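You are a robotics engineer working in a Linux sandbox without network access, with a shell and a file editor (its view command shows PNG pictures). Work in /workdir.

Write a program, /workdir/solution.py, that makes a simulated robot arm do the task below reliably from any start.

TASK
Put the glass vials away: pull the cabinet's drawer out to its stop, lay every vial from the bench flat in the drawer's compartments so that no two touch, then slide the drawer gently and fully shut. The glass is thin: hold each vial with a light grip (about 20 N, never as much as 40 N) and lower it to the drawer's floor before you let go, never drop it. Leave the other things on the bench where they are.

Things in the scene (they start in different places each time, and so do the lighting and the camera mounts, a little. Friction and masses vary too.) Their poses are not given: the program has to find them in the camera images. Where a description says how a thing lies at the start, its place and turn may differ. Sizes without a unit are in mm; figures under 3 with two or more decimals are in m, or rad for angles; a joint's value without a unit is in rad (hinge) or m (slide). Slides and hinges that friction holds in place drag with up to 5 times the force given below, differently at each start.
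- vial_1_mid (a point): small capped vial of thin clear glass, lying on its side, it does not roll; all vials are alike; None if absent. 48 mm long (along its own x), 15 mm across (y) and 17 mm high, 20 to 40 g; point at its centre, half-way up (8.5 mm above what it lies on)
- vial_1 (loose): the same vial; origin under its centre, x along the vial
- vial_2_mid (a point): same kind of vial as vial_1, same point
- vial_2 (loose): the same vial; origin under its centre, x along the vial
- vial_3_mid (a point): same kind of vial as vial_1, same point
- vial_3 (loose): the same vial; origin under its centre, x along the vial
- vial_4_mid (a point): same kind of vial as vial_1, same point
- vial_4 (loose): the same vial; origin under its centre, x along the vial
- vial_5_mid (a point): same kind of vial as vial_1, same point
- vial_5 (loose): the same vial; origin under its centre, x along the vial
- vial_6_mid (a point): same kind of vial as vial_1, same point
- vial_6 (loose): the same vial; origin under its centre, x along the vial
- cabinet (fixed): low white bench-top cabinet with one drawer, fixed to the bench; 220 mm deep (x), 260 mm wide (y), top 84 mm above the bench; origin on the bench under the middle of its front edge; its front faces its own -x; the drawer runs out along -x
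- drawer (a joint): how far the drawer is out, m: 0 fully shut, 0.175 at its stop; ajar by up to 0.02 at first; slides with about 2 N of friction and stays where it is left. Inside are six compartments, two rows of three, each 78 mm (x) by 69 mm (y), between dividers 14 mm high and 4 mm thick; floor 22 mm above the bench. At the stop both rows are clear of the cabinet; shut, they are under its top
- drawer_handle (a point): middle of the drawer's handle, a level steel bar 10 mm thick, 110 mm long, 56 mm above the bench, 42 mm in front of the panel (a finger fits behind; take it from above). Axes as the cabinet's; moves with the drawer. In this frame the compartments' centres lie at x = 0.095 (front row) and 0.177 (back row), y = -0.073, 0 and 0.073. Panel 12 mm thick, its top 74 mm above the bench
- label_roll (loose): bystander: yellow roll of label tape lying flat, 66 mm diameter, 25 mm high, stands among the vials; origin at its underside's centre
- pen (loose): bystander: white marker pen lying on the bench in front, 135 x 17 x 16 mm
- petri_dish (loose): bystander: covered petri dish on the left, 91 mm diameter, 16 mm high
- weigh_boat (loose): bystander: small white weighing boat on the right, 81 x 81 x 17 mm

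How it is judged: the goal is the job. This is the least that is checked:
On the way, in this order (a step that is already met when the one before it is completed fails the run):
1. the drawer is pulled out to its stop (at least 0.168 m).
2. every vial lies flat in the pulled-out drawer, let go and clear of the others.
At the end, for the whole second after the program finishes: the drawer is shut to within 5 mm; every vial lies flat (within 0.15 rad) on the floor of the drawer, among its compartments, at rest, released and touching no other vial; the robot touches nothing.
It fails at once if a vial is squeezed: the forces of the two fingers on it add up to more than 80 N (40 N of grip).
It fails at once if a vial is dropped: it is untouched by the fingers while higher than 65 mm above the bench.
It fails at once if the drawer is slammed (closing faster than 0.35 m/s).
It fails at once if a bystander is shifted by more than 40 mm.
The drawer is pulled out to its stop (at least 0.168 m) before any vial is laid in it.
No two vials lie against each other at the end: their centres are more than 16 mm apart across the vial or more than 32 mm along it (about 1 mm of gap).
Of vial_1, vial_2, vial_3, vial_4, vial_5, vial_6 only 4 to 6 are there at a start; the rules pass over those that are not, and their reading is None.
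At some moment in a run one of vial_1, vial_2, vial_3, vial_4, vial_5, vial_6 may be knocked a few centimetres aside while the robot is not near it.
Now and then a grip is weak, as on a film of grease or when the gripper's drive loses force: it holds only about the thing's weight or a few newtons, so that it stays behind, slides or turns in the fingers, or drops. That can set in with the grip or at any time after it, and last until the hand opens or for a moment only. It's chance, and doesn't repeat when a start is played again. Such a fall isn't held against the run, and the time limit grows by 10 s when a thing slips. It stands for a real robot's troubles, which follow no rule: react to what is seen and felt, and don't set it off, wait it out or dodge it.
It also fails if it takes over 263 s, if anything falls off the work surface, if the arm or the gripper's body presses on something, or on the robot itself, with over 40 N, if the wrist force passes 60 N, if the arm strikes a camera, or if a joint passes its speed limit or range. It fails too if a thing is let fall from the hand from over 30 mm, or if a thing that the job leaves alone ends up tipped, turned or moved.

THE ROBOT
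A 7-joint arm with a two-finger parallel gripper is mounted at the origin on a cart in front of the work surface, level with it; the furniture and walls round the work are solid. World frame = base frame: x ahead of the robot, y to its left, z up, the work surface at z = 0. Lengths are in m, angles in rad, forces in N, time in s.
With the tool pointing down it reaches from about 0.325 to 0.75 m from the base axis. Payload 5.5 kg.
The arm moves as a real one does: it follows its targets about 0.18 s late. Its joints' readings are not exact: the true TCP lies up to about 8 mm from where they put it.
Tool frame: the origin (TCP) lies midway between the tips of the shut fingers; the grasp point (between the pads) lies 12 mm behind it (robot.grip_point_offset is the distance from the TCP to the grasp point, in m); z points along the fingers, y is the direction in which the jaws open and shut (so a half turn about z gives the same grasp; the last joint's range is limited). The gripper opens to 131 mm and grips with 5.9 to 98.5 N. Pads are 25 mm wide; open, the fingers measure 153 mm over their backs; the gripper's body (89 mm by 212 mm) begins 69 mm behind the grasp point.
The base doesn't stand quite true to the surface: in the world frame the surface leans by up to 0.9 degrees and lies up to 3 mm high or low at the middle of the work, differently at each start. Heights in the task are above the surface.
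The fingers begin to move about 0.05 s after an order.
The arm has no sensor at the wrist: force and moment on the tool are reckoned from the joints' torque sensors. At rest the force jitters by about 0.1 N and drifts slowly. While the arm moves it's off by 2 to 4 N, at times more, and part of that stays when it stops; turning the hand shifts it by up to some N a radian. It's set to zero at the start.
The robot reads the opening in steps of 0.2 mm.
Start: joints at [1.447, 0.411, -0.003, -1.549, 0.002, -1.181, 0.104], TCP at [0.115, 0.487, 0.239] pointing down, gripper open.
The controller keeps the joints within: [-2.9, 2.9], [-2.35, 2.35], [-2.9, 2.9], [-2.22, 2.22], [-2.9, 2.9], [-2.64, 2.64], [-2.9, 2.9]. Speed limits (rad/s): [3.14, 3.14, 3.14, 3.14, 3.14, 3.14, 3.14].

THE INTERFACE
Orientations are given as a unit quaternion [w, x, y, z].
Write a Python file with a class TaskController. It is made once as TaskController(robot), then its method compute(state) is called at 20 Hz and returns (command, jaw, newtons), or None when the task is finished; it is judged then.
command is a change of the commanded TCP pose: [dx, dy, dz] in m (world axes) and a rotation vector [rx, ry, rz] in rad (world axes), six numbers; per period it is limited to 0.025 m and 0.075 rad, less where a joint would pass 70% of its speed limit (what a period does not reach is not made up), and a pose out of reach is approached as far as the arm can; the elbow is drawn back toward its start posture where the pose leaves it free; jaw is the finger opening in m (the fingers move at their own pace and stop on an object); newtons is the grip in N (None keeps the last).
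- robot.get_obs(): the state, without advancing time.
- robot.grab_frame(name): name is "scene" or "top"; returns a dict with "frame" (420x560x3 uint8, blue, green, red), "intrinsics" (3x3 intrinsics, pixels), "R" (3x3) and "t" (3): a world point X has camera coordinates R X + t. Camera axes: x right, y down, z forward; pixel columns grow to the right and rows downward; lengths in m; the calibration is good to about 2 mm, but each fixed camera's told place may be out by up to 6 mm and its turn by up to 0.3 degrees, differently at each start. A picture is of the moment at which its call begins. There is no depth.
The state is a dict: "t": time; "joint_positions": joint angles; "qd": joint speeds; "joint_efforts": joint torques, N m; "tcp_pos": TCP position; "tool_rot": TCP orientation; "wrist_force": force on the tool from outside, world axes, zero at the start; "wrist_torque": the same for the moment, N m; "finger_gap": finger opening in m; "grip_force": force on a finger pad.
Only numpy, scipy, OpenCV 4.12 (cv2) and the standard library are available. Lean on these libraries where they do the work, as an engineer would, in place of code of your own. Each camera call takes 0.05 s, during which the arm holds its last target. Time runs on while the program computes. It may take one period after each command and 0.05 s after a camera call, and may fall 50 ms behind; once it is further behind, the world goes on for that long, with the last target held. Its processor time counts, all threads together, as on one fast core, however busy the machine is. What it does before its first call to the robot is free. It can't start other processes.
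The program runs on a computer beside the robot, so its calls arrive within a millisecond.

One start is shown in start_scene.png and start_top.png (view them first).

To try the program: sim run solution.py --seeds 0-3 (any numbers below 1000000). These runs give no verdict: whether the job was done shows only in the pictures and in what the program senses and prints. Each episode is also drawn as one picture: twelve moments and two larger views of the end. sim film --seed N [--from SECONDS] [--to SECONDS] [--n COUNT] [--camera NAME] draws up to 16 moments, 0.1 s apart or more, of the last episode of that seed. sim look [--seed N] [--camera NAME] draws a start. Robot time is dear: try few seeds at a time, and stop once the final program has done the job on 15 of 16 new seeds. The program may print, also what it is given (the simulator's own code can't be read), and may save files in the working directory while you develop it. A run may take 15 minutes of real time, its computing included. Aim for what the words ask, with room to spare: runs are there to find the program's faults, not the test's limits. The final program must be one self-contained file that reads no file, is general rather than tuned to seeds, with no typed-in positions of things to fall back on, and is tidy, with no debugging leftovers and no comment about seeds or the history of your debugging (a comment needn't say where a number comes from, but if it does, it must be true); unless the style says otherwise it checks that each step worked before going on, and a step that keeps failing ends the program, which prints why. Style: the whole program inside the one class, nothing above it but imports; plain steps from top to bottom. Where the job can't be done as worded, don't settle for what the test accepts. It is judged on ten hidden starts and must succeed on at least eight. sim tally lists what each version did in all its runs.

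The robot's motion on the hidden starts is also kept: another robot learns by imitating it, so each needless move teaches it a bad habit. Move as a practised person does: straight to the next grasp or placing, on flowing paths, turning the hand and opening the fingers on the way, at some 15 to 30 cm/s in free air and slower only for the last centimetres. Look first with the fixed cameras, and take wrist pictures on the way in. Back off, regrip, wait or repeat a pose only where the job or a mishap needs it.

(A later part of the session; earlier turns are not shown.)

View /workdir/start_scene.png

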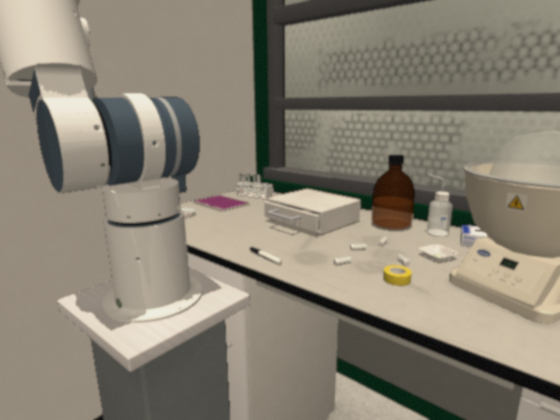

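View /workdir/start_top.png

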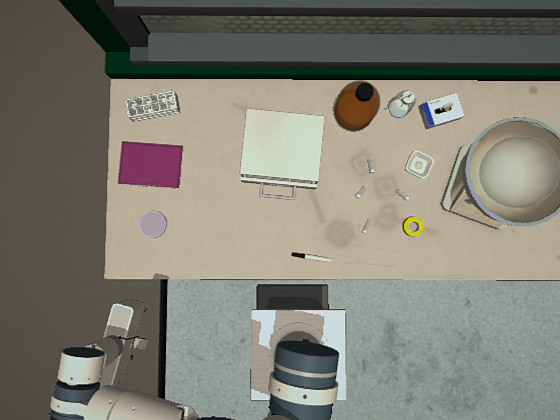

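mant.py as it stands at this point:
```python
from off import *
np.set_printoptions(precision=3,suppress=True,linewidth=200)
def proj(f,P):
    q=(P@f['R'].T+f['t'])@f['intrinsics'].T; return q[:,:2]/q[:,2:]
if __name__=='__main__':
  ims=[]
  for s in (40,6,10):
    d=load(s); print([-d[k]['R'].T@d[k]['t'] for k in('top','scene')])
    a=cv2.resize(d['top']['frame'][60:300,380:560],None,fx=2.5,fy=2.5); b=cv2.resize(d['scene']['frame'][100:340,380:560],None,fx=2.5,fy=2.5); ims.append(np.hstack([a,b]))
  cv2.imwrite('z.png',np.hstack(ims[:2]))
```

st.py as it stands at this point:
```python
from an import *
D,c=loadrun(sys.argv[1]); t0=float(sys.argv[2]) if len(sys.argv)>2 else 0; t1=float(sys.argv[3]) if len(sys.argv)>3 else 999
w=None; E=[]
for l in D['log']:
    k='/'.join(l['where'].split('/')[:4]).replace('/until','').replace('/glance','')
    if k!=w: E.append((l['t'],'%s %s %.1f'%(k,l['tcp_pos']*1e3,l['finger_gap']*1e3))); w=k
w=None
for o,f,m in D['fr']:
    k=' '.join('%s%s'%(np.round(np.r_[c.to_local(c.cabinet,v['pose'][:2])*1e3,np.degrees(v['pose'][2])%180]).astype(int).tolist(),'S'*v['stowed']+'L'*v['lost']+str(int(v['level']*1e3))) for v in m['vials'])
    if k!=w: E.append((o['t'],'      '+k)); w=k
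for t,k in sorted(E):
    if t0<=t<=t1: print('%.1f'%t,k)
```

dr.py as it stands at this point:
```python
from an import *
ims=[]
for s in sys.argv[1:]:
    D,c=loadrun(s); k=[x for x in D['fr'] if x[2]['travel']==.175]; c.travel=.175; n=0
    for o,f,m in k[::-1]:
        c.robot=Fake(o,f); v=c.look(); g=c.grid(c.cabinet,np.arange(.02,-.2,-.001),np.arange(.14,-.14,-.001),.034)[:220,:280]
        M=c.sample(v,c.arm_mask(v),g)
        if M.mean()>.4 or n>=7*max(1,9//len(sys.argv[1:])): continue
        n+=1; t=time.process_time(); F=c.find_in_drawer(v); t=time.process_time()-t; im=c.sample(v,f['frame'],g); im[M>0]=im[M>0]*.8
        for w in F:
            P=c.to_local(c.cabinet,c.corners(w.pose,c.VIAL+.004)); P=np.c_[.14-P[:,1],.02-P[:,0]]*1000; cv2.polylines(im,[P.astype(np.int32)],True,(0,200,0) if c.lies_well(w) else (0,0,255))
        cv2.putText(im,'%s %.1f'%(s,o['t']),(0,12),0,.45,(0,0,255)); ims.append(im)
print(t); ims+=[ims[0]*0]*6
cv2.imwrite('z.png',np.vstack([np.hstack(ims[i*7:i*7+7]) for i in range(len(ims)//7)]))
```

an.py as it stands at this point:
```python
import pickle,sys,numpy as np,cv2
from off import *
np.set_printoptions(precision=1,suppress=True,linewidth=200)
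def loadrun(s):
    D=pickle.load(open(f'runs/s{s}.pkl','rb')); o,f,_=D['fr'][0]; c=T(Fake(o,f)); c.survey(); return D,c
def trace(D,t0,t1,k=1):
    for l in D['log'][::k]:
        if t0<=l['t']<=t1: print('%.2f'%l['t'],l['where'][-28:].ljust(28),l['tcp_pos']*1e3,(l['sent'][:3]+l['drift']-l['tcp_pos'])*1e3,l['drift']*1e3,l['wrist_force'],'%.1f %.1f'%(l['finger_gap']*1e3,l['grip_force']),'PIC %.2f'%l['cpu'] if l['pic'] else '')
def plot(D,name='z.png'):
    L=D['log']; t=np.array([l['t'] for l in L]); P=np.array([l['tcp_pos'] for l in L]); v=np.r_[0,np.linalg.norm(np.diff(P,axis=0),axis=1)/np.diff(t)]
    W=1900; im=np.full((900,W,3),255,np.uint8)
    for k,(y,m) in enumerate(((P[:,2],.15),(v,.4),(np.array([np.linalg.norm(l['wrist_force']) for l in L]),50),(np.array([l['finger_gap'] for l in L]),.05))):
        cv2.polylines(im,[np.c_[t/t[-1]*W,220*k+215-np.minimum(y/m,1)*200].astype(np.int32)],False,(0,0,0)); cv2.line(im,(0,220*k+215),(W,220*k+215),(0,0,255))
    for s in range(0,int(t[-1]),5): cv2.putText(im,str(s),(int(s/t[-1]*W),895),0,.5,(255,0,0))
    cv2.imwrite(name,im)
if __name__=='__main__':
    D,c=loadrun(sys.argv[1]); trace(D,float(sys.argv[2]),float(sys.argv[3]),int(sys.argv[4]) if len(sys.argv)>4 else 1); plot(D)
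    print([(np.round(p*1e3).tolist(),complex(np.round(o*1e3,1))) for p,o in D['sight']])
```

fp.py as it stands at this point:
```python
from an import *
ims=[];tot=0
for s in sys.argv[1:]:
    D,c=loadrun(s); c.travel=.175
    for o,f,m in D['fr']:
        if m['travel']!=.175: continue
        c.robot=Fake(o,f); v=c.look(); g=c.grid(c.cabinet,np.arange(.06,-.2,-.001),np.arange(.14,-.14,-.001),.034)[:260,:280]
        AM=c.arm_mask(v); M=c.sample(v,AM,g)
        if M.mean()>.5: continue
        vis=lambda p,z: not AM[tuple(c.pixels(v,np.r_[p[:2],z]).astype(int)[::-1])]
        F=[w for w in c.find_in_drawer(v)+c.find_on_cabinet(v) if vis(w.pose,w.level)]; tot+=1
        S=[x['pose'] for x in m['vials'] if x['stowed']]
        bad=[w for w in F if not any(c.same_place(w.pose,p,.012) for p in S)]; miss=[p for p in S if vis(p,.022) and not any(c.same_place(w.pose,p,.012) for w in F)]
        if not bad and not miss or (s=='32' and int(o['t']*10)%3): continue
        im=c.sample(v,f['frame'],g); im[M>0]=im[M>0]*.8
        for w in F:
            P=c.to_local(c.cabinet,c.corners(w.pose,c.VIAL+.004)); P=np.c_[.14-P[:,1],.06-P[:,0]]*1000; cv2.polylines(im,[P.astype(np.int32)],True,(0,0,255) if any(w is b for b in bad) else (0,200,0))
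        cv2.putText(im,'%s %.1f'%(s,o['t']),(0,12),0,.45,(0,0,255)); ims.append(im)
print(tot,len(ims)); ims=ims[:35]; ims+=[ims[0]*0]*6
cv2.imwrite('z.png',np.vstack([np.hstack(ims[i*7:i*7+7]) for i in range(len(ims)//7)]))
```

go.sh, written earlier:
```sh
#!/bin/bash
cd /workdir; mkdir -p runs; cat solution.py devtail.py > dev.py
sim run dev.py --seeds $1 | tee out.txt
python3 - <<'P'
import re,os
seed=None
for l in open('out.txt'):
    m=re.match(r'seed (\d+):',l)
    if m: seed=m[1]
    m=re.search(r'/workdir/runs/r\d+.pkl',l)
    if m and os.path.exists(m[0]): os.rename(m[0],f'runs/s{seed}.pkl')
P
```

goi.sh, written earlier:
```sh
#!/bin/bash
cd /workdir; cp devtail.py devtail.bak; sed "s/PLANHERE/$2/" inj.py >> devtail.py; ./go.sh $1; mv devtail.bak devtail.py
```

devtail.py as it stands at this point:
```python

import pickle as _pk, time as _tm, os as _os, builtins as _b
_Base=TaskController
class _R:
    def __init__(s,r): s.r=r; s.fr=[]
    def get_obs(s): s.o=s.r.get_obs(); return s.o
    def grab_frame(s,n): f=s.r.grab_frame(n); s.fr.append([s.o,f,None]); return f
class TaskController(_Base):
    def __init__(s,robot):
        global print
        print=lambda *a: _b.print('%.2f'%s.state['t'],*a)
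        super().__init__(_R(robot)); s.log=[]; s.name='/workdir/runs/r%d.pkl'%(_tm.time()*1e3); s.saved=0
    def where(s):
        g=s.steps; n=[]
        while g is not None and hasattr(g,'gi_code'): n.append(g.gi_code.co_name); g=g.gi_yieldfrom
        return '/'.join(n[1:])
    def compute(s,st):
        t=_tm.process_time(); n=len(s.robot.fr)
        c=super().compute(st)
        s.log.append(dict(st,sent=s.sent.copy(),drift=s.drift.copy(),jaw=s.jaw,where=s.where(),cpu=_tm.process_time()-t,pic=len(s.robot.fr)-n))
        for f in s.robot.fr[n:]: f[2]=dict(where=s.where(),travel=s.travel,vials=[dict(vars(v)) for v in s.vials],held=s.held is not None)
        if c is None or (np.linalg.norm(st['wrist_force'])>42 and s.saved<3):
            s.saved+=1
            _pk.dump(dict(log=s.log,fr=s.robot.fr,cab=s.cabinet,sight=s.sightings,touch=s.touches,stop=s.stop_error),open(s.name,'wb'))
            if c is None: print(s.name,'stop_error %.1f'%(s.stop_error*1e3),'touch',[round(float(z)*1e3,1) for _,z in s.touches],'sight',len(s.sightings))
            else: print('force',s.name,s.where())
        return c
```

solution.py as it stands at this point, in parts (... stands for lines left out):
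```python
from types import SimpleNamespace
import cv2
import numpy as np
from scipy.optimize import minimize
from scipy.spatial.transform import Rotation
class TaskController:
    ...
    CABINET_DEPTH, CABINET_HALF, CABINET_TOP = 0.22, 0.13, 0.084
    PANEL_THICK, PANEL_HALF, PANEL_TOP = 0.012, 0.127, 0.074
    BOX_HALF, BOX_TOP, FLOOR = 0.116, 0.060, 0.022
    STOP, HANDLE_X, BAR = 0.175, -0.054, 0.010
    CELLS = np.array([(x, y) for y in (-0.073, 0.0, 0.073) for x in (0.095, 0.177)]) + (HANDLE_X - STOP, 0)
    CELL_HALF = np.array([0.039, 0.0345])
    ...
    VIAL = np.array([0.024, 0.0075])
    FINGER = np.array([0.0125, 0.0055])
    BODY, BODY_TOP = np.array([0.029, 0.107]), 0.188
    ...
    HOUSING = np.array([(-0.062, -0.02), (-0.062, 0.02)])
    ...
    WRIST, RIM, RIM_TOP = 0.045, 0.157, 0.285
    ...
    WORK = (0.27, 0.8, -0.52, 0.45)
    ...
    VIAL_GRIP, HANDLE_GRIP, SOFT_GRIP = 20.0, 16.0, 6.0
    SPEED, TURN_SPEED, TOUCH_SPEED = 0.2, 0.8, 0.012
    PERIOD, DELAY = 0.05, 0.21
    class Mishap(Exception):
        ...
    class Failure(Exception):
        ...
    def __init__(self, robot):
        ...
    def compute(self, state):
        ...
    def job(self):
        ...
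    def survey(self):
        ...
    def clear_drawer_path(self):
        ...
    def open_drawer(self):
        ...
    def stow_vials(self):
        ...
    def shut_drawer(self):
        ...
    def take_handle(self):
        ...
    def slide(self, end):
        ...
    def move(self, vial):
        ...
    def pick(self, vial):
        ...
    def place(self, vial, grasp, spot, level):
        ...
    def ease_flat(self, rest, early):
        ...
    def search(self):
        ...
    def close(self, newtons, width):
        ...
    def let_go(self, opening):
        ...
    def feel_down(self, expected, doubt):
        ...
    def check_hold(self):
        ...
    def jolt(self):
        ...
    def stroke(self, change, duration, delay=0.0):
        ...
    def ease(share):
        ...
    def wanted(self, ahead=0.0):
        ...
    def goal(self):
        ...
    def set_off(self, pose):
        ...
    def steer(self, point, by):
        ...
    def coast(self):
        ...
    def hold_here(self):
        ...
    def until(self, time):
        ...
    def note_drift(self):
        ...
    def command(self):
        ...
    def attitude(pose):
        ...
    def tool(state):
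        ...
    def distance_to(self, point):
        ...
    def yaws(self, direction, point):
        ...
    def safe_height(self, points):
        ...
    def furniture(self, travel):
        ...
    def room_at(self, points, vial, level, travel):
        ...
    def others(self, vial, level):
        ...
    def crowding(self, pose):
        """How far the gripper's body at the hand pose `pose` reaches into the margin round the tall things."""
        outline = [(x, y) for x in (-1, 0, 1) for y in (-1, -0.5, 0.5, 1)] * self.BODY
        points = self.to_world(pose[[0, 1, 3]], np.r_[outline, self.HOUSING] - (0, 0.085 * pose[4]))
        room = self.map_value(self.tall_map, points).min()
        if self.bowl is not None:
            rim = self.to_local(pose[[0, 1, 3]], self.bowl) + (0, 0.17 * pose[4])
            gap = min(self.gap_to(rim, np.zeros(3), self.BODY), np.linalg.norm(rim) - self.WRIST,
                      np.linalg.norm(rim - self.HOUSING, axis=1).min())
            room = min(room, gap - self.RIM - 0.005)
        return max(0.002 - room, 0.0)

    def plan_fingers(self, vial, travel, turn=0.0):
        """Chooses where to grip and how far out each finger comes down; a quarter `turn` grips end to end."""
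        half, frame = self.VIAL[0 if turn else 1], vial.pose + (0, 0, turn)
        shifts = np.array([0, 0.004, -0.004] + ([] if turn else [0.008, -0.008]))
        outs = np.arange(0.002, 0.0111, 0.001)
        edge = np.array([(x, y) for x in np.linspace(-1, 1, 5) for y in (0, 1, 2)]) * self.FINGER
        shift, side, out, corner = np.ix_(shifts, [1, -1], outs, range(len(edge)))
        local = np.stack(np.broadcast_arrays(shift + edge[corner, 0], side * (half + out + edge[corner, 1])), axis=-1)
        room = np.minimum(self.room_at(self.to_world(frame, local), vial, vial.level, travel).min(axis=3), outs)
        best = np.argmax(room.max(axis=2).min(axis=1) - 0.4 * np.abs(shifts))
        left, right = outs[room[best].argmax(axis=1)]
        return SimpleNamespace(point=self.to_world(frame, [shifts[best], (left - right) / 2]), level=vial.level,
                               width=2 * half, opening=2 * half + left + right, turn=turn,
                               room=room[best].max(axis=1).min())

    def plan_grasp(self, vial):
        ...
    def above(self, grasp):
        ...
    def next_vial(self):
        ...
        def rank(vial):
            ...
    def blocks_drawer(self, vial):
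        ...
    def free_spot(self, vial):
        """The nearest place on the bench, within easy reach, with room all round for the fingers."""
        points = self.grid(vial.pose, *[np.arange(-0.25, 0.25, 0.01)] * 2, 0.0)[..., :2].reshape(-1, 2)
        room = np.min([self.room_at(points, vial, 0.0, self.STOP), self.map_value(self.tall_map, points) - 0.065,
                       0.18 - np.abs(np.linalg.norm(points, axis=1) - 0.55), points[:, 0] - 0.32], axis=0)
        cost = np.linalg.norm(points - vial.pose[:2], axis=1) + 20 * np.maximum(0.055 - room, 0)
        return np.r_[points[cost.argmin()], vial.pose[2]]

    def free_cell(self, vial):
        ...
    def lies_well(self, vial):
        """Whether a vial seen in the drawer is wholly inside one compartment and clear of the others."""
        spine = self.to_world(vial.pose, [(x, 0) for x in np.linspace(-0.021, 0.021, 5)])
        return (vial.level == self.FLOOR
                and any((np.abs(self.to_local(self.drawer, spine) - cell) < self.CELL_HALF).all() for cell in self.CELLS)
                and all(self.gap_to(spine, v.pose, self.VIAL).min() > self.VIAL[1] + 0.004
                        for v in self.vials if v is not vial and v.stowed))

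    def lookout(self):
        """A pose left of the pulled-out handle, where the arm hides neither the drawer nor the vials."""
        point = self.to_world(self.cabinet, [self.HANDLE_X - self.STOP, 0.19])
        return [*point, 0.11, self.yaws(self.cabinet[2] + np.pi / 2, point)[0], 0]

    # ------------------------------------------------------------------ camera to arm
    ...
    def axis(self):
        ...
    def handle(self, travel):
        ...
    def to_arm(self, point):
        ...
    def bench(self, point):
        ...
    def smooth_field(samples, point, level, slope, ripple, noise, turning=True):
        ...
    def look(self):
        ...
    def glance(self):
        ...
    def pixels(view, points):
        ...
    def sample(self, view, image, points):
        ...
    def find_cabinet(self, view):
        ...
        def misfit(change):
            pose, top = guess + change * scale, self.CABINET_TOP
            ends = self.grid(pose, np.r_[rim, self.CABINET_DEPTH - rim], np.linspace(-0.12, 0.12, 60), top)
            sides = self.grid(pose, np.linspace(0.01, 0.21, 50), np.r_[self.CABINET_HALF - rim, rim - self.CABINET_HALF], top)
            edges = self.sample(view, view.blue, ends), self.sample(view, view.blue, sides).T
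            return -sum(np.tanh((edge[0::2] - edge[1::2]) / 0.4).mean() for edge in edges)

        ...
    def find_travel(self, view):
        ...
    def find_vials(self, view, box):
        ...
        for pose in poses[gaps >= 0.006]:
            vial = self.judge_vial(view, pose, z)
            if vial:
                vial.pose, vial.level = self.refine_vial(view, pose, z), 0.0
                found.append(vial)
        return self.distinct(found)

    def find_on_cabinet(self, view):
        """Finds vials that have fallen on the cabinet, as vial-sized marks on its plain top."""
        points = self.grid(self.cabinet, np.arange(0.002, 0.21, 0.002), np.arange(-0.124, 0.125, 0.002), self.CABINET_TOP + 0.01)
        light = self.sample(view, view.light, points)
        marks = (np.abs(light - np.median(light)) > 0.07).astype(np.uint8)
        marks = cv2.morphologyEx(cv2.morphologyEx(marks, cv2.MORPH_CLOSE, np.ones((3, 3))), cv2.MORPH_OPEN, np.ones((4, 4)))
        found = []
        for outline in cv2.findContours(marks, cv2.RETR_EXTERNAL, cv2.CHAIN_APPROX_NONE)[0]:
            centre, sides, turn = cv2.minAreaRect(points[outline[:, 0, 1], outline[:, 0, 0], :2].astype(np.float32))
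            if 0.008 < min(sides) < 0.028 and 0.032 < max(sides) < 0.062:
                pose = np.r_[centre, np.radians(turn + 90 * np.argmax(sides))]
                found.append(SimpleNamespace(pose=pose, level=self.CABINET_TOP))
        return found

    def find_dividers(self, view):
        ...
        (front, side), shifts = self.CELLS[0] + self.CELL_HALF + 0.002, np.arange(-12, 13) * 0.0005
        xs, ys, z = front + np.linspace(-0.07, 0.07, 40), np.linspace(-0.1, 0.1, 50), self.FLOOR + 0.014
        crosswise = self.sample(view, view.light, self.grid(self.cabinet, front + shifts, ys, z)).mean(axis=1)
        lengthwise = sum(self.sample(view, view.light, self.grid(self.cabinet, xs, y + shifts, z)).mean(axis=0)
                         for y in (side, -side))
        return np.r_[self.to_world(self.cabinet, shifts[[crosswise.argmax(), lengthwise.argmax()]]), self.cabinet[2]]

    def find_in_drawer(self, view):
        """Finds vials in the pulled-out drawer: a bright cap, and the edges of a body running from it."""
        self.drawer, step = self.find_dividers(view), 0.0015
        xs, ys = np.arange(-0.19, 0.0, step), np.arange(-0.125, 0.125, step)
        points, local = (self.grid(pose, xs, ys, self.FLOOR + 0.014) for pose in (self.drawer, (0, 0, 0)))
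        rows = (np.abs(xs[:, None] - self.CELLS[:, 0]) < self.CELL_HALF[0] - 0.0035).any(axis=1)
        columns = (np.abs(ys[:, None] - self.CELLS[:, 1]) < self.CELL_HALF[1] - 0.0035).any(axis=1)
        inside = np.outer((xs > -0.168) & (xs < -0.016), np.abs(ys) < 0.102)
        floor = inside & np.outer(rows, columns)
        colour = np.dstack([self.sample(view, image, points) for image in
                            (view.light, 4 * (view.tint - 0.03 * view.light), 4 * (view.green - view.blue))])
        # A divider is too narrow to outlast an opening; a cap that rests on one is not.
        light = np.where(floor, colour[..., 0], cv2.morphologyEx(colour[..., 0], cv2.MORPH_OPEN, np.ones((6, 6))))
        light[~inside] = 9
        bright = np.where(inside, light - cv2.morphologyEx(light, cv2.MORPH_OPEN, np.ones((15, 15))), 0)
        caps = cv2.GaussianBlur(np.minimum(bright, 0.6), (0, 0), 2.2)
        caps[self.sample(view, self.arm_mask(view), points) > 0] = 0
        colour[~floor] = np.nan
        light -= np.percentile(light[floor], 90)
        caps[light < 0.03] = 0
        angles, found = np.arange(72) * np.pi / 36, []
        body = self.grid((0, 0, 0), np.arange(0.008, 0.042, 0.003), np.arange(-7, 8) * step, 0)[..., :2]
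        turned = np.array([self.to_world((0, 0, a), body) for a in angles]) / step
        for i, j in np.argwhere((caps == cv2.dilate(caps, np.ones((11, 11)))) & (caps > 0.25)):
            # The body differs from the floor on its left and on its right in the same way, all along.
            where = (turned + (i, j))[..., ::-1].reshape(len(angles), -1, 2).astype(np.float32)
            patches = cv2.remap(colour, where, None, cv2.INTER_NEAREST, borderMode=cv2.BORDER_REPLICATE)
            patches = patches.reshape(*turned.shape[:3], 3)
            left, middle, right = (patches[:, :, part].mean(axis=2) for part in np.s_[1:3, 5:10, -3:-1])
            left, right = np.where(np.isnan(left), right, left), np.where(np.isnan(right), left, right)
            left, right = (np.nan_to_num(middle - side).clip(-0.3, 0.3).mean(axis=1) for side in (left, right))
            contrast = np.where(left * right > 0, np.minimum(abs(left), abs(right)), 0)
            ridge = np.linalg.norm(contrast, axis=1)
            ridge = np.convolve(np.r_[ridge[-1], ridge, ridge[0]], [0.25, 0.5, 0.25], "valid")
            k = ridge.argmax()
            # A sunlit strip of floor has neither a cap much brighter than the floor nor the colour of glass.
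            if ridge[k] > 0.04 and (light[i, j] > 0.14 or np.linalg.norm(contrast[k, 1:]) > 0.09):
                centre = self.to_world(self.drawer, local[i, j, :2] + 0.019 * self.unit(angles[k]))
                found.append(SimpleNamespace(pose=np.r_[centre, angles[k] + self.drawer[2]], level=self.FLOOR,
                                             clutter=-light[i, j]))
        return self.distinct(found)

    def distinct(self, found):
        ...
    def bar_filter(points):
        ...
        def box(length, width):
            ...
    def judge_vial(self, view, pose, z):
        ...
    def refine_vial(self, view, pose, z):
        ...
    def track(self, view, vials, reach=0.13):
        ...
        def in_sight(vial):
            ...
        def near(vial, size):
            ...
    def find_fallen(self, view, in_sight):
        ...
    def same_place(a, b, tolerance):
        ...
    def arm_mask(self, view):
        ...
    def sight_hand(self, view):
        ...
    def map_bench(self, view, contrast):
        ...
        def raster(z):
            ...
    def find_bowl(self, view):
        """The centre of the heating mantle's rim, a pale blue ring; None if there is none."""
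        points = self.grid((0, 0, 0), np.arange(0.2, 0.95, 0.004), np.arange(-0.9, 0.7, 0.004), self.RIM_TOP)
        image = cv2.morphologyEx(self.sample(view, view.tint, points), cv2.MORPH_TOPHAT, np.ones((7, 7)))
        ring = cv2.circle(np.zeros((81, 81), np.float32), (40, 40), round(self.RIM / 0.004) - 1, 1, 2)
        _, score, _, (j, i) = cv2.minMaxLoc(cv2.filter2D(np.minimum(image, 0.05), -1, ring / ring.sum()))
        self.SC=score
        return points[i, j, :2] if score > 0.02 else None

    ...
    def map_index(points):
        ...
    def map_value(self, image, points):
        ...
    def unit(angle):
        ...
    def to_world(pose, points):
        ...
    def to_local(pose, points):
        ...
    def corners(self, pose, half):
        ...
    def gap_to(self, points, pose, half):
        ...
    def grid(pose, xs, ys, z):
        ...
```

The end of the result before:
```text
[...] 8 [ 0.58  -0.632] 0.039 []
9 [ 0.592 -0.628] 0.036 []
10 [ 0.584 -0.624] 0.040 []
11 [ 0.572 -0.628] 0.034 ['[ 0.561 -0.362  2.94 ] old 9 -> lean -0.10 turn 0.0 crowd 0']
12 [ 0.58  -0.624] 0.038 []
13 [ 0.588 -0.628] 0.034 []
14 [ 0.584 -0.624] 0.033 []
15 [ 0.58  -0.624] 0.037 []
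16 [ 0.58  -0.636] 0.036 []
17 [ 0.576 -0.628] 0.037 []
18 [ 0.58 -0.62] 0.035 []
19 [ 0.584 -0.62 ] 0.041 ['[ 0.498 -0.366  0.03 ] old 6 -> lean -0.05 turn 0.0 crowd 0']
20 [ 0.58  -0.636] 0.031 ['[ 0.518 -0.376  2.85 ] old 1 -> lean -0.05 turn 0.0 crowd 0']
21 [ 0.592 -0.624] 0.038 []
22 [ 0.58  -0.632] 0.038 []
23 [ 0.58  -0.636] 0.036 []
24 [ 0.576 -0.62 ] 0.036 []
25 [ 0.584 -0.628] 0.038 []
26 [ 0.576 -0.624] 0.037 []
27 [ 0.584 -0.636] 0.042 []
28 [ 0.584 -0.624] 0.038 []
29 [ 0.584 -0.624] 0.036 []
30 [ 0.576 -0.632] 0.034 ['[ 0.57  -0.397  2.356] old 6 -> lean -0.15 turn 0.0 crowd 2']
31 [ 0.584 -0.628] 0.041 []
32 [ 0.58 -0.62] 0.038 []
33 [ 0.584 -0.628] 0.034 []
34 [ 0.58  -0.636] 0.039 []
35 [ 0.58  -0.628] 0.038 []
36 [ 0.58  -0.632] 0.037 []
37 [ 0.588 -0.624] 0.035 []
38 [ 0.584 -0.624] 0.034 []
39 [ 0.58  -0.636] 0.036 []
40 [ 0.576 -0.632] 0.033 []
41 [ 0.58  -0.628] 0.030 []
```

```bash
cd /workdir && export OMP_NUM_THREADS=1; python3 - <<'P'
s=open('solution.py').read()
def rep(a,b,n=1):
    global s
    assert s.count(a)==n,(a,s.count(a))
    s=s.replace(a,b)
rep("        self.SC=score\n","")
rep('''        cost = np.linalg.norm(points - vial.pose[:2], axis=1) + 20''','''        if self.bowl is not None:
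            room = np.minimum(room, np.linalg.norm(points - self.bowl, axis=1) - self.RIM - 0.07)
        cost = np.linalg.norm(points - vial.pose[:2], axis=1) + 20''')
open('solution.py','w').write(s)
P
cat > m4.py <<'P'
from mant import *
rng=np.random.default_rng(0); n=bad=end=0; W=[]
def worst(c,a,b):
    c.strokes=[]; c.base=np.array(a,float); _,o,d=c.set_off(b); return max(c.crowding(c.wanted(t)) for t in np.arange(0,d,.1))
for s in range(42):
    c=make(s); c.travel=.175
    for v in c.vials:
      p0=v.pose
      for k in range(4):
        a=rng.uniform(0,6.28); v.pose=p0+(k>0)*np.r_[rng.uniform(.03,.06)*c.unit(a),rng.normal()*.3]
        if c.map_value(c.low_map,v.pose[:2])<.008 or c.blocks_drawer(v): continue
        cell=c.to_world(c.cabinet,c.CELLS[rng.integers(6)]); home=[*cell,.024,c.yaws(c.cabinet[2]+.1,cell)[0] if 0 else rng.choice([a for a in c.yaws(c.cabinet[2],cell)]),0]; c.strokes=[]; c.base=np.array(home); n+=k>0
        try: g=c.plan_grasp(v)
        except c.Failure: bad+=1; print('unreachable',s,k,v.pose); continue
        end+=g.turn>0 and k>0
        if c.crowding(np.r_[g.point,0,0,0])==0 and c.crowding(np.r_[g.point,0,1.57,0])==0 and c.crowding(np.r_[g.point,0,.8,0])==0 and c.crowding(np.r_[g.point,0,-.8,0])==0: continue
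        A=c.above(g); A[:2]=g.point; e=c.crowding(np.array(A)); w1=worst(c,home,A); A[2]=.002; c.strokes=[]; c.base=np.array(A)
        sp=c.free_spot(v) if g.turn else np.r_[cell,c.cabinet[2]]
        w2=worst(c,A,[*sp[:2],.04,c.yaws(sp[2]+g.turn,sp[:2])[0],0])
        if max(e,w1,w2)>.003: print(s,k,v.pose,'turn %.1f lean %.2f at %.0f in %.0f out %.0f'%(g.turn,g.lean,e*1e3,w1*1e3,w2*1e3))
      v.pose=p0
print(n,bad,end)
P
python3 m4.py
```

```text
0 2 [ 0.683 -0.286  1.725] turn 0.0 lean 0.05 at 0 in 6 out 6
0 3 [ 0.684 -0.29   2.201] turn 0.0 lean 0.00 at 0 in 8 out 9
unreachable 4 2 [ 0.562 -0.439  1.088]
5 2 [ 0.646 -0.175  0.002] turn 1.6 lean 0.00 at 6 in 6 out 6
5 2 [ 0.513 -0.425  0.81 ] turn 1.6 lean 0.00 at 9 in 9 out 9
unreachable 14 2 [ 0.724 -0.16   0.89 ]
unreachable 14 3 [ 0.724 -0.155  0.579]
19 3 [ 0.677 -0.152  0.758] turn 0.0 lean -0.15 at 0 in 0 out 4
unreachable 23 3 [ 0.517 -0.457  1.418]
unreachable 30 2 [ 0.598 -0.425  2.48 ]
30 3 [ 0.536 -0.439  2.058] turn 0.0 lean -0.15 at 4 in 4 out 4
unreachable 33 3 [ 0.732 -0.247  1.21 ]
38 2 [ 0.66  -0.195  3.13 ] turn 1.6 lean 0.00 at 8 in 8 out 8
38 3 [ 0.657 -0.195  3.212] turn 1.6 lean 0.00 at 4 in 4 out 4
unreachable 40 3 [ 0.482 -0.468  2.712]
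624 7 50
```

```bash
cd /workdir && export OMP_NUM_THREADS=1; python3 - <<'P'
from mant import *
c=make(40); im=cv2.resize(cv2.imread('pics/film_60_40.png')[675:,:600],(560,420),interpolation=cv2.INTER_AREA); c.robot.f['frame']=im; v=c.look()
print(c.find_on_cabinet(v))
g=c.grid(c.cabinet,np.arange(0.002,0.21,0.002),np.arange(-0.124,0.125,0.002),.094); l=c.sample(v,v.light,g); m=(np.abs(l-np.median(l))>.07)
cv2.imwrite('z.png',cv2.resize(np.hstack([c.sample(v,im,g),np.dstack([m*255]*3).astype(np.uint8)]),None,fx=5,fy=5,interpolation=0))
P
```

View /workdir/z.png

```text
[namespace(pose=array([0.604, 0.037, 0.217]), level=0.084)]
```

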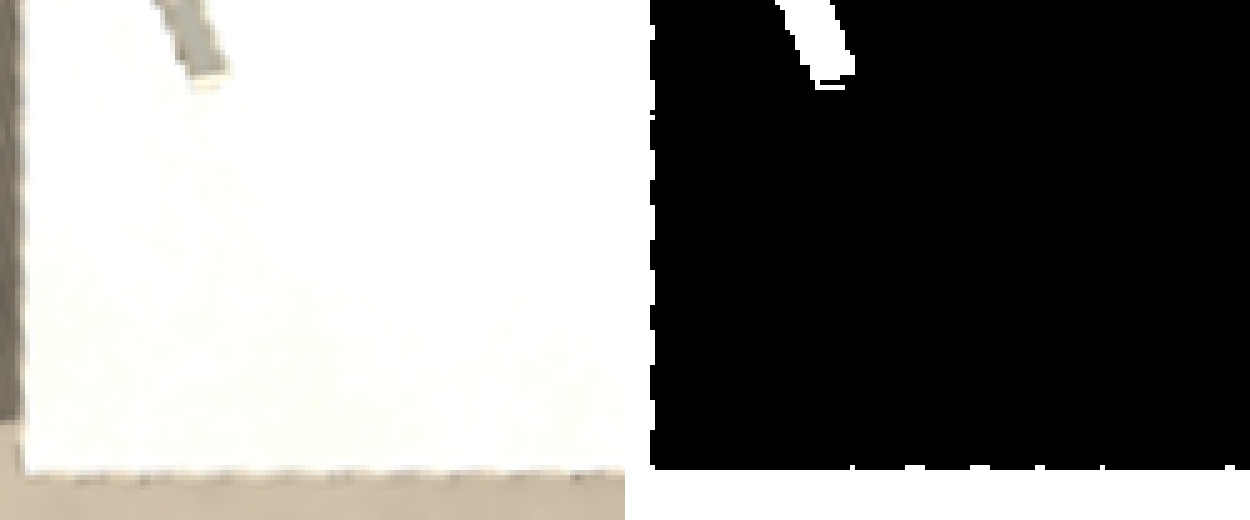

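```bash
cd /workdir && export OMP_NUM_THREADS=1; sed -i 's/0.032 < max(sides) < 0.062/0.024 < max(sides) < 0.062/' solution.py; sed -i 's/>42 and s.saved<3/>36 and s.saved<3/' devtail.py; ./goi.sh 5 '{2:(0.04,-0.07,0.9,0.084)}'; ./go.sh 30;  python3 st.py 5 | grep -v '^[0-9.]* stow_vials/move/p'; python3 dr.py 5 30
```

View /workdir/z.png

```text
seed 5: ran (71.38 s, 0.08 s of it while the program computed)
  peaks (forces smoothed over 0.04 s; joint_speed as a share of its limit): {'wrist_N': 32.98, 'joint_speed': 0.38}
  printed:
    23.28 INJECTED (0.04, -0.07, 0.9, 0.084)
    70.08 Done: 5 vials are in the shut drawer.
    70.08 /workdir/runs/r1799227212250.pkl stop_error 2.6 touch [-4.0, 1.8, -4.0, 0.1, 0.7, -4.4, 0.7, -4.9, -0.5, -6.3, -5.7, -5.7, -0.8] sight 12
seed 5 drawn, picture: /workdir/pics/film_61_5.png
1 run
seed 30: ran (49.22 s, 0.17 s of it while the program computed)
  peaks (forces smoothed over 0.04 s; joint_speed as a share of its limit): {'wrist_N': 32.76, 'joint_speed': 0.48}
  printed:
    47.92 Done: 4 vials are in the shut drawer.
    47.92 /workdir/runs/r1799227344767.pkl stop_error 5.3 touch [1.5, -0.5, 2.2, -3.3, -0.3, -0.6, 3.0, -0.7] sight 10
seed 30 drawn, picture: /workdir/pics/film_62_30.png
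1 run
0.0       [9, -455, 60]0 [-138, -391, 160]0 [-4, -385, 25]0 [-55, -357, 22]0 [-94, -564, 30]0
0.0  [113.6 486.  234.9] 131.2
0.2 open_drawer/take_handle [113.7 486.1 234.9] 131.2
3.6 open_drawer/take_handle/close [591.4 176.2  40.7] 36.1
3.9 open_drawer/slide [592.1 175.9  39.9] 9.8
6.1 open_drawer/let_go [419.6 182.5  40. ] 9.8
15.3       [9, -455, 60]0 [-138, -391, 160]0 [-4, -385, 25]0 [-134, 73, 177]S22 [-94, -564, 30]0
23.3 stow_vials/move/let_go [687.5 102.2  89.5] 30.1
23.4 stow_vials/move/search [687.6 102.3  89.6] 34.2
23.9       [9, -455, 60]0 [-138, -391, 160]0 [45, -63, 49]L0 [-134, 73, 177]S22 [-94, -564, 30]0
25.1       [9, -455, 60]0 [-138, -391, 160]0 [45, -67, 55]84 [-134, 73, 177]S22 [-94, -564, 30]0
32.2       [9, -455, 60]0 [-138, -391, 160]0 [-52, 0, 177]S22 [-134, 73, 177]S22 [-94, -564, 30]0
40.2       [9, -455, 60]0 [-134, 0, 177]S22 [-52, 0, 177]S22 [-134, 73, 177]S22 [-94, -564, 30]0
48.6       [-52, -73, 177]S22 [-134, 0, 177]S22 [-52, 0, 177]S22 [-134, 73, 177]S22 [-94, -564, 30]0
55.6       [-52, -73, 177]S22 [-134, 0, 177]S22 [-52, 0, 177]S22 [-134, 73, 177]S22 [-108, -525, 30]0
63.6 shut_drawer/take_handle [514.1 104.2  22. ] 24.6
66.4 shut_drawer/take_handle/close [420.4 182.8  36.4] 36.1
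66.7 shut_drawer/slide [419.5 181.8  34.1] 9.3
69.0 shut_drawer/let_go [594.7 175.4  34.1] 9.3
69.2 shut_drawer [598.5 173.9  33.8] 31.8
70.1  [594.6 175.5  98.2] 36.1
0.01863579900000012
```

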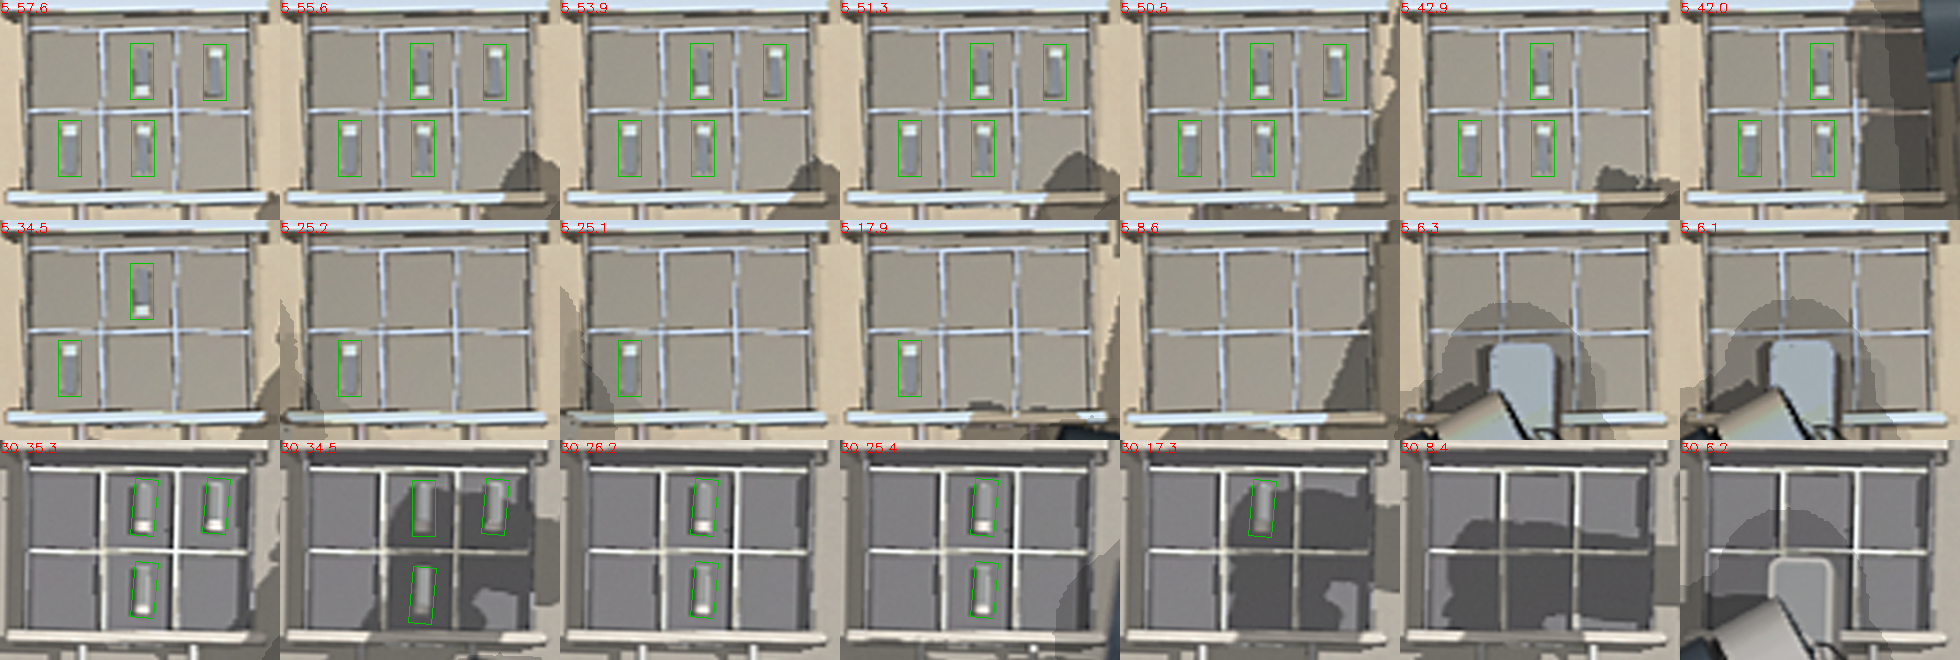

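```bash
cd /workdir && export OMP_NUM_THREADS=1; cat > paste.py <<'P'
from an import *
from types import SimpleNamespace as NS
R={};ims=[]
for s in (0,5,6,10,23,25,30,35,36,37):
    D,c=loadrun(s); f0=D['fr'][0][1]['frame'].astype(np.float32); v0=c.look(); src=c.vials[0].pose; c.travel=.175
    o,f,m=[x for x in D['fr'] if x[2]['travel']==.175][0]
    for ang in (0,.7,1.57):
      for gap in (.001,.006,.012):
        dst=np.r_[c.to_world(c.cabinet,[-.06,-.116-gap-.0075*np.cos(ang)-.024*np.sin(ang)]),c.cabinet[2]+ang]
        L=np.array([(-.02,0),(.02,0),(0,.02)]); px=lambda p:c.pixels(v0,np.c_[c.to_world(p,L),[.012]*3])
        W=cv2.warpAffine(f0,cv2.getAffineTransform(px(src),px(dst)),(560,420)); M=np.zeros((420,560),np.uint8)
        cv2.fillConvexPoly(M,(c.pixels(v0,np.c_[c.corners(dst,c.VIAL),[.012]*4])*16).astype(np.int32),255,16,4); M=M[...,None]/255
        g=dict(f,frame=(f['frame']*(1-M)+W*M).astype(np.uint8)); c.robot=Fake(o,g); v=c.look()
        F=c.find_vials(v,(dst[0]-.13,dst[0]+.13,dst[1]-.13,dst[1]+.13)); ok=[w for w in F if c.same_place(w.pose,dst,.005)]
        extra=[w for w in F if not any(c.same_place(w.pose,x,.012) for x in [dst]+[u['pose'] for u in m['vials']])]
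        R.setdefault((ang,gap),[]).append(len(ok)+10*len(extra))
for k in R: print(k,R[k])
P
python3 paste.py; python3 - <<'P'
s=open('solution.py').read()
def rep(a,b,n=1):
    global s
    assert s.count(a)==n,(a,s.count(a))
    s=s.replace(a,b)
rep('''        z = 0.012
''','''        view, z = self.without_furniture(view), 0.012
''')
rep('''    def find_on_cabinet(''','''    def without_furniture(self, view):
        """The picture with the cabinet and the drawer painted over in the colour of the bench around them."""
        mask = np.zeros(view.light.shape, np.uint8)
        for shape, top in self.furniture(self.travel):
            corners = np.array([(x, y, z) for x, y in self.corners(*shape) for z in (0.012, top)])
            cv2.fillConvexPoly(mask, cv2.convexHull(np.rint(self.pixels(view, corners)).astype(np.int32)), 1)
        around = cv2.dilate(mask, np.ones((21, 21))) > mask
        light, tint = (np.where(mask, np.median(image[around]), image) for image in (view.light, view.tint))
        return SimpleNamespace(light=light, tint=tint, matrix=view.matrix)

    def find_on_cabinet(''')
rep('''np.array([0, 0.004, -0.004] + ([] if turn else [0.008, -0.008]))''','''np.array([0, 0.004, -0.004, 0.008, -0.008])''')
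open('solution.py','w').write(s)
P
python3 paste.py; python3 off.py | awk '{printf "%s:%s ",$1,$2}'
```

```text
(0, 0.001) [0, 1, 0, 0, 0, 1, 0, 1, 1, 0]
(0, 0.006) [0, 1, 0, 0, 0, 1, 0, 1, 1, 0]
(0, 0.012) [1, 1, 1, 1, 1, 1, 1, 1, 1, 1]
(0.7, 0.001) [1, 1, 0, 1, 0, 1, 1, 1, 1, 0]
(0.7, 0.006) [1, 1, 1, 1, 1, 1, 1, 1, 1, 1]
(0.7, 0.012) [1, 1, 1, 1, 1, 1, 1, 1, 1, 1]
(1.57, 0.001) [0, 1, 0, 0, 0, 1, 0, 1, 0, 0]
(1.57, 0.006) [1, 1, 0, 1, 0, 1, 1, 1, 1, 0]
(1.57, 0.012) [0, 1, 1, 1, 1, 1, 1, 1, 1, 1]
(0, 0.001) [1, 1, 1, 1, 1, 1, 1, 1, 1, 1]
(0, 0.006) [1, 1, 1, 1, 1, 1, 1, 1, 1, 1]
(0, 0.012) [1, 1, 1, 1, 1, 1, 1, 1, 1, 1]
(0.7, 0.001) [1, 1, 1, 1, 1, 1, 1, 1, 1, 1]
(0.7, 0.006) [1, 1, 1, 1, 1, 1, 1, 1, 1, 1]
(0.7, 0.012) [1, 1, 1, 1, 1, 1, 1, 1, 1, 1]
(1.57, 0.001) [1, 1, 1, 1, 1, 1, 1, 1, 1, 1]
(1.57, 0.006) [1, 1, 1, 1, 1, 1, 1, 1, 1, 1]
(1.57, 0.012) [1, 1, 1, 1, 1, 1, 1, 1, 1, 1]
0:6 1:6 2:5 3:4 4:5 5:5 6:4 7:6 8:6 9:4 10:6 11:5 12:5 13:4 14:5 15:4 16:6 17:5 18:6 19:6 20:5 21:5 22:5 23:6 24:5 25:4 26:5 27:4 28:5 29:4 30:4 31:5 32:6 33:5 34:5 35:6 36:4 37:5 38:6 39:4 40:6 41:6 (2.1579560416315308e-05-0.00023620490046497554j):0.0038416287416692383
```

```bash
cd /workdir && awk 'length>120{print FILENAME":"FNR": "$0}' solution.py; python3 -m pyflakes solution.py 2>&1 | head; python3 - <<'P'
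import re
s=open('solution.py').read()
for n in set(re.findall(r'def (\w+)',s))|set(re.findall(r'\b([A-Z_]{3,})\b',s))|set(re.findall(r'self\.(\w+)',s)):
    if len(re.findall(r'\b'+n+r'\b',s))<2: print('once',n)
P
grep -n "def track" -A52 solution.py; grep -n "def find_in_drawer" -A45 solution.py; wc -l solution.py
```

```text
solution.py:630:                 and any((np.abs(self.to_local(self.drawer, spine) - cell) < self.CELL_HALF).all() for cell in self.CELLS)
solution.py:665:         cov = level ** 2 + slope ** 2 * (spread if turning else spread.real) + ripple ** 2 * np.exp(-(apart / 0.25) ** 2)
solution.py:716:             sides = self.grid(pose, np.linspace(0.01, 0.21, 50), np.r_[self.CABINET_HALF - rim, rim - self.CABINET_HALF], top)
solution.py:764:         points = self.grid(self.cabinet, np.arange(0.002, 0.21, 0.002), np.arange(-0.124, 0.125, 0.002), self.CABINET_TOP + 0.01)
solution.py:767:         marks = cv2.morphologyEx(cv2.morphologyEx(marks, cv2.MORPH_CLOSE, np.ones((3, 3))), cv2.MORPH_OPEN, np.ones((4, 4)))
once CHAIN_APPROX_NONE
once TCP
once INTER_CUBIC
once compute
once CHAIN_APPROX_SIMPLE
once __init__
once INTER_NEAREST
871:    def track(self, view, vials, reach=0.13):
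872-        """Brings `vials` up to date: in place or hidden by the arm, found within `reach`, or lost."""
873-        hidden = self.arm_mask(view)
874-
875-        def in_sight(vial):
876-            column, row = self.pixels(view, np.r_[vial.pose[:2], vial.level]).astype(int)
877-            return not hidden[np.clip(row, 0, hidden.shape[0] - 1), np.clip(column, 0, hidden.shape[1] - 1)]
878-
879-        def near(vial, size):
880-            (x, y), (x0, x1, y0, y1) = vial.pose[:2], self.WORK
881-            x, y = np.clip(x, x0, x1), np.clip(y, y0, y1)
882-            return self.find_vials(view, (max(x - size, x0), min(x + size, x1), max(y - size, y0), min(y + size, y1)))
883-
884-        # The edge of the arm's shadow can pass for a fallen vial, but hardly in two pictures running.
885-        fallen = self.find_fallen(view, in_sight) if any(vial.lost for vial in vials) else []
886-        sure = [a for a in fallen if any(self.same_place(a.pose, b.pose, 0.008) for b in self.fallen)]
887-        self.fallen = fallen
888-        missing = [vial for vial in vials if vial.lost or (not vial.level and in_sight(vial) and not any(
889-            self.same_place(other.pose, vial.pose, 0.005) for other in near(vial, 0.045)))]
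890-        for vial in missing:
891-            found = [other for other in near(vial, reach) if self.map_value(self.low_map, other.pose[:2]) > 0]
892-            if vial.lost:
893-                found += sure
894-            found = [other for other in found if in_sight(other)
895-                     and np.linalg.norm(other.pose[:2] - vial.pose[:2]) < reach
896-                     and not any(self.same_place(other.pose, v.pose, 0.012) for v in self.others(vial, other.level))]
897-            vial.lost = not found
898-            if found:
899-                nearest = min(found, key=lambda other: np.linalg.norm(other.pose[:2] - vial.pose[:2]))
900-                vial.pose, vial.level = nearest.pose, nearest.level
901-                vial.stowed = self.lies_well(vial)
902-
903-    def find_fallen(self, view, in_sight):
904-        """The vials seen on the cabinet or in the drawer, but for those already stowed."""
905-        inside = self.find_in_drawer(view) if self.travel == self.STOP else []
906-        for vial in self.vials:
907-            if vial.stowed and inside and in_sight(vial):
908-                inside.sort(key=lambda other: np.linalg.norm(other.pose[:2] - vial.pose[:2]))
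909-                change = inside[0].pose - vial.pose
910-                if np.linalg.norm(change[:2]) + 0.03 * abs(np.sin(change[2])) < 0.04:
911-                    del inside[0]
912-        return inside + self.find_on_cabinet(view)
913-
914-    @staticmethod
915-    def same_place(a, b, tolerance):
916-        return np.linalg.norm(a[:2] - b[:2]) < tolerance and abs(np.sin(a[2] - b[2])) < 50 * tolerance
917-
918-    def arm_mask(self, view):
919-        """The pixels that the hand, wrist and forearm may cover, with a margin of half a vial."""
920-        tcp, (swing, shoulder) = view.state["tcp_pos"], view.state["joint_positions"][:2]
921-        ahead, left, up = np.r_[self.unit(swing), 0], np.r_[self.unit(swing + np.pi / 2), 0], np.array([0, 0, 1.0])
922-        jaws, wrist = self.tool(view.state).apply([0, 0.08, 0]), tcp + 0.42 * up
923-        elbow = 0.4 * np.sin(shoulder) * ahead + 0.03 * left + (0.36 + 0.4 * np.cos(shoulder)) * up
785:    def find_in_drawer(self, view):
786-        """Finds vials in the pulled-out drawer: a bright cap, and the edges of a body running from it."""
787-        self.drawer, step = self.find_dividers(view), 0.0015
788-        xs, ys = np.arange(-0.19, 0.0, step), np.arange(-0.125, 0.125, step)
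789-        points, local = (self.grid(pose, xs, ys, self.FLOOR + 0.014) for pose in (self.drawer, (0, 0, 0)))
790-        rows = (np.abs(xs[:, None] - self.CELLS[:, 0]) < self.CELL_HALF[0] - 0.0035).any(axis=1)
791-        columns = (np.abs(ys[:, None] - self.CELLS[:, 1]) < self.CELL_HALF[1] - 0.0035).any(axis=1)
792-        inside = np.outer((xs > -0.168) & (xs < -0.016), np.abs(ys) < 0.102)
793-        floor = inside & np.outer(rows, columns)
794-        colour = np.dstack([self.sample(view, image, points) for image in
795-                            (view.light, 4 * (view.tint - 0.03 * view.light), 4 * (view.green - view.blue))])
796-        # A divider is too narrow to outlast an opening; a cap that rests on one is not.
797-        light = np.where(floor, colour[..., 0], cv2.morphologyEx(colour[..., 0], cv2.MORPH_OPEN, np.ones((6, 6))))
798-        light[~inside] = 9
799-        bright = np.where(inside, light - cv2.morphologyEx(light, cv2.MORPH_OPEN, np.ones((15, 15))), 0)
800-        caps = cv2.GaussianBlur(np.minimum(bright, 0.6), (0, 0), 2.2)
801-        caps[self.sample(view, self.arm_mask(view), points) > 0] = 0
802-        colour[~floor] = np.nan
803-        light -= np.percentile(light[floor], 90)
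804-        caps[light < 0.03] = 0
805-        angles, found = np.arange(72) * np.pi / 36, []
806-        body = self.grid((0, 0, 0), np.arange(0.008, 0.042, 0.003), np.arange(-7, 8) * step, 0)[..., :2]
807-        turned = np.array([self.to_world((0, 0, a), body) for a in angles]) / step
808-        for i, j in np.argwhere((caps == cv2.dilate(caps, np.ones((11, 11)))) & (caps > 0.25)):
809-            # The body differs from the floor on its left and on its right in the same way, all along.
810-            where = (turned + (i, j))[..., ::-1].reshape(len(angles), -1, 2).astype(np.float32)
811-            patches = cv2.remap(colour, where, None, cv2.INTER_NEAREST, borderMode=cv2.BORDER_REPLICATE)
812-            patches = patches.reshape(*turned.shape[:3], 3)
813-            left, middle, right = (patches[:, :, part].mean(axis=2) for part in np.s_[1:3, 5:10, -3:-1])
814-            left, right = np.where(np.isnan(left), right, left), np.where(np.isnan(right), left, right)
815-            left, right = (np.nan_to_num(middle - side).clip(-0.3, 0.3).mean(axis=1) for side in (left, right))
816-            contrast = np.where(left * right > 0, np.minimum(abs(left), abs(right)), 0)
817-            ridge = np.linalg.norm(contrast, axis=1)
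818-            ridge = np.convolve(np.r_[ridge[-1], ridge, ridge[0]], [0.25, 0.5, 0.25], "valid")
819-            k = ridge.argmax()
820-            # A sunlit strip of floor has neither a cap much brighter than the floor nor the colour of glass.
821-            if ridge[k] > 0.04 and (light[i, j] > 0.14 or np.linalg.norm(contrast[k, 1:]) > 0.09):
822-                centre = self.to_world(self.drawer, local[i, j, :2] + 0.019 * self.unit(angles[k]))
823-                found.append(SimpleNamespace(pose=np.r_[centre, angles[k] + self.drawer[2]], level=self.FLOOR,
824-                                             clutter=-light[i, j]))
825-        return self.distinct(found)
826-
827-    def distinct(self, found):
828-        found.sort(key=lambda vial: vial.clutter)
829-        return [vial for k, vial in enumerate(found)
830-                if all(self.gap_to(vial.pose[:2], other.pose, self.VIAL) > 0.004 for other in found[:k])]
1038 solution.py
```

```bash
cd /workdir && export OMP_NUM_THREADS=1; python3 - <<'P'
s=open('solution.py').read()
def rep(a,b,n=1):
    global s
    assert s.count(a)==n,(a,s.count(a))
    s=s.replace(a,b)
a=s.index('        spine = self.to_world(vial.pose'); b=s.index('    def lookout')
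s=s[:a]+'''        if vial.level != self.FLOOR:
            return False
        # An end close to a divider may be resting on it, so the test is stricter where the fingers fit.
        half = self.VIAL[0] + (0.003 if self.plan_fingers(vial, self.STOP).room > 0.002 else -0.003)
        spine = self.to_world(vial.pose, [(x, 0) for x in np.linspace(-half, half, 5)])
        return (any((np.abs(self.to_local(self.drawer, spine) - cell) < self.CELL_HALF).all() for cell in self.CELLS)
                and all(self.gap_to(spine, v.pose, self.VIAL).min() > self.VIAL[1] + 0.004
                        for v in self.vials if v is not vial and v.stowed))

'''+s[b:]
rep('''        cov = level ** 2 + slope ** 2 * (spread if turning else spread.real) + ripple ** 2 * np.exp(-(apart / 0.25) ** 2)
''','''        cov = level ** 2 + slope ** 2 * (spread if turning else spread.real)
        cov += ripple ** 2 * np.exp(-(apart / 0.25) ** 2)
''')
rep('''            pose, top = guess + change * scale, self.CABINET_TOP
''','''            pose, top, side = guess + change * scale, self.CABINET_TOP, self.CABINET_HALF - rim
''')
rep("np.r_[self.CABINET_HALF - rim, rim - self.CABINET_HALF]","np.r_[side, -side]")
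rep('''        points = self.grid(self.cabinet, np.arange(0.002, 0.21, 0.002), np.arange(-0.124, 0.125, 0.002), self.CABINET_TOP + 0.01)
''','''        xs, ys = np.arange(0.002, 0.21, 0.002), np.arange(-0.124, 0.125, 0.002)
        points = self.grid(self.cabinet, xs, ys, self.CABINET_TOP + 0.01)
''')
rep('''        marks = cv2.morphologyEx(cv2.morphologyEx(marks, cv2.MORPH_CLOSE, np.ones((3, 3))), cv2.MORPH_OPEN, np.ones((4, 4)))
''','''        marks = cv2.morphologyEx(marks, cv2.MORPH_CLOSE, np.ones((3, 3)))
        marks = cv2.morphologyEx(marks, cv2.MORPH_OPEN, np.ones((4, 4)))
''')
rep('''        light[~inside] = 9
''','''        light[~inside] = light.max()
''')
open('solution.py','w').write(s)
P
awk 'length>120' solution.py; python3 fp.py 0 5 6 10 23 25 30 35 36 37; python3 dr.py 40 >/dev/null; python3 off.py | awk '{printf "%s:%s ",$1,$2}'; echo; sim run solution.py --seeds 100-103
```

```text
118 8
0:6 1:6 2:5 3:4 4:5 5:5 6:4 7:6 8:6 9:4 10:6 11:5 12:5 13:4 14:5 15:4 16:6 17:5 18:6 19:6 20:5 21:5 22:5 23:6 24:5 25:4 26:5 27:4 28:5 29:4 30:4 31:5 32:6 33:5 34:5 35:6 36:4 37:5 38:6 39:4 40:6 41:6 (2.1579560416315308e-05-0.00023620490046497554j):0.0038416287416692383 
seed 100: ran (53.06 s, 0.11 s of it while the program computed)
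  peaks (forces smoothed over 0.04 s; joint_speed as a share of its limit): {'wrist_N': 30.1, 'joint_speed': 0.56}
  printed:
    Done: 5 vials are in the shut drawer.
seed 101: ran (69.86 s, 0.11 s of it while the program computed)
  peaks (forces smoothed over 0.04 s; joint_speed as a share of its limit): {'wrist_N': 30.17, 'joint_speed': 0.45}
  printed:
    The vial slipped from the fingers.
    Done: 5 vials are in the shut drawer.
seed 102: ran (64.48 s, 0.12 s of it while the program computed)
  peaks (forces smoothed over 0.04 s; joint_speed as a share of its limit): {'wrist_N': 29.41, 'joint_speed': 0.47}
  printed:
    Done: 6 vials are in the shut drawer.
seed 103: ran (64.96 s, 0.11 s of it while the program computed)
  peaks (forces smoothed over 0.04 s; joint_speed as a share of its limit): {'wrist_N': 30.55, 'joint_speed': 0.48}
  printed:
    Done: 6 vials are in the shut drawer.
seed 100 drawn, picture: /workdir/pics/film_66_100.png
seed 101 drawn, picture: /workdir/pics/film_66_101.png
seed 102 drawn, picture: /workdir/pics/film_66_102.png
seed 103 drawn, picture: /workdir/pics/film_66_103.png
4 run
```

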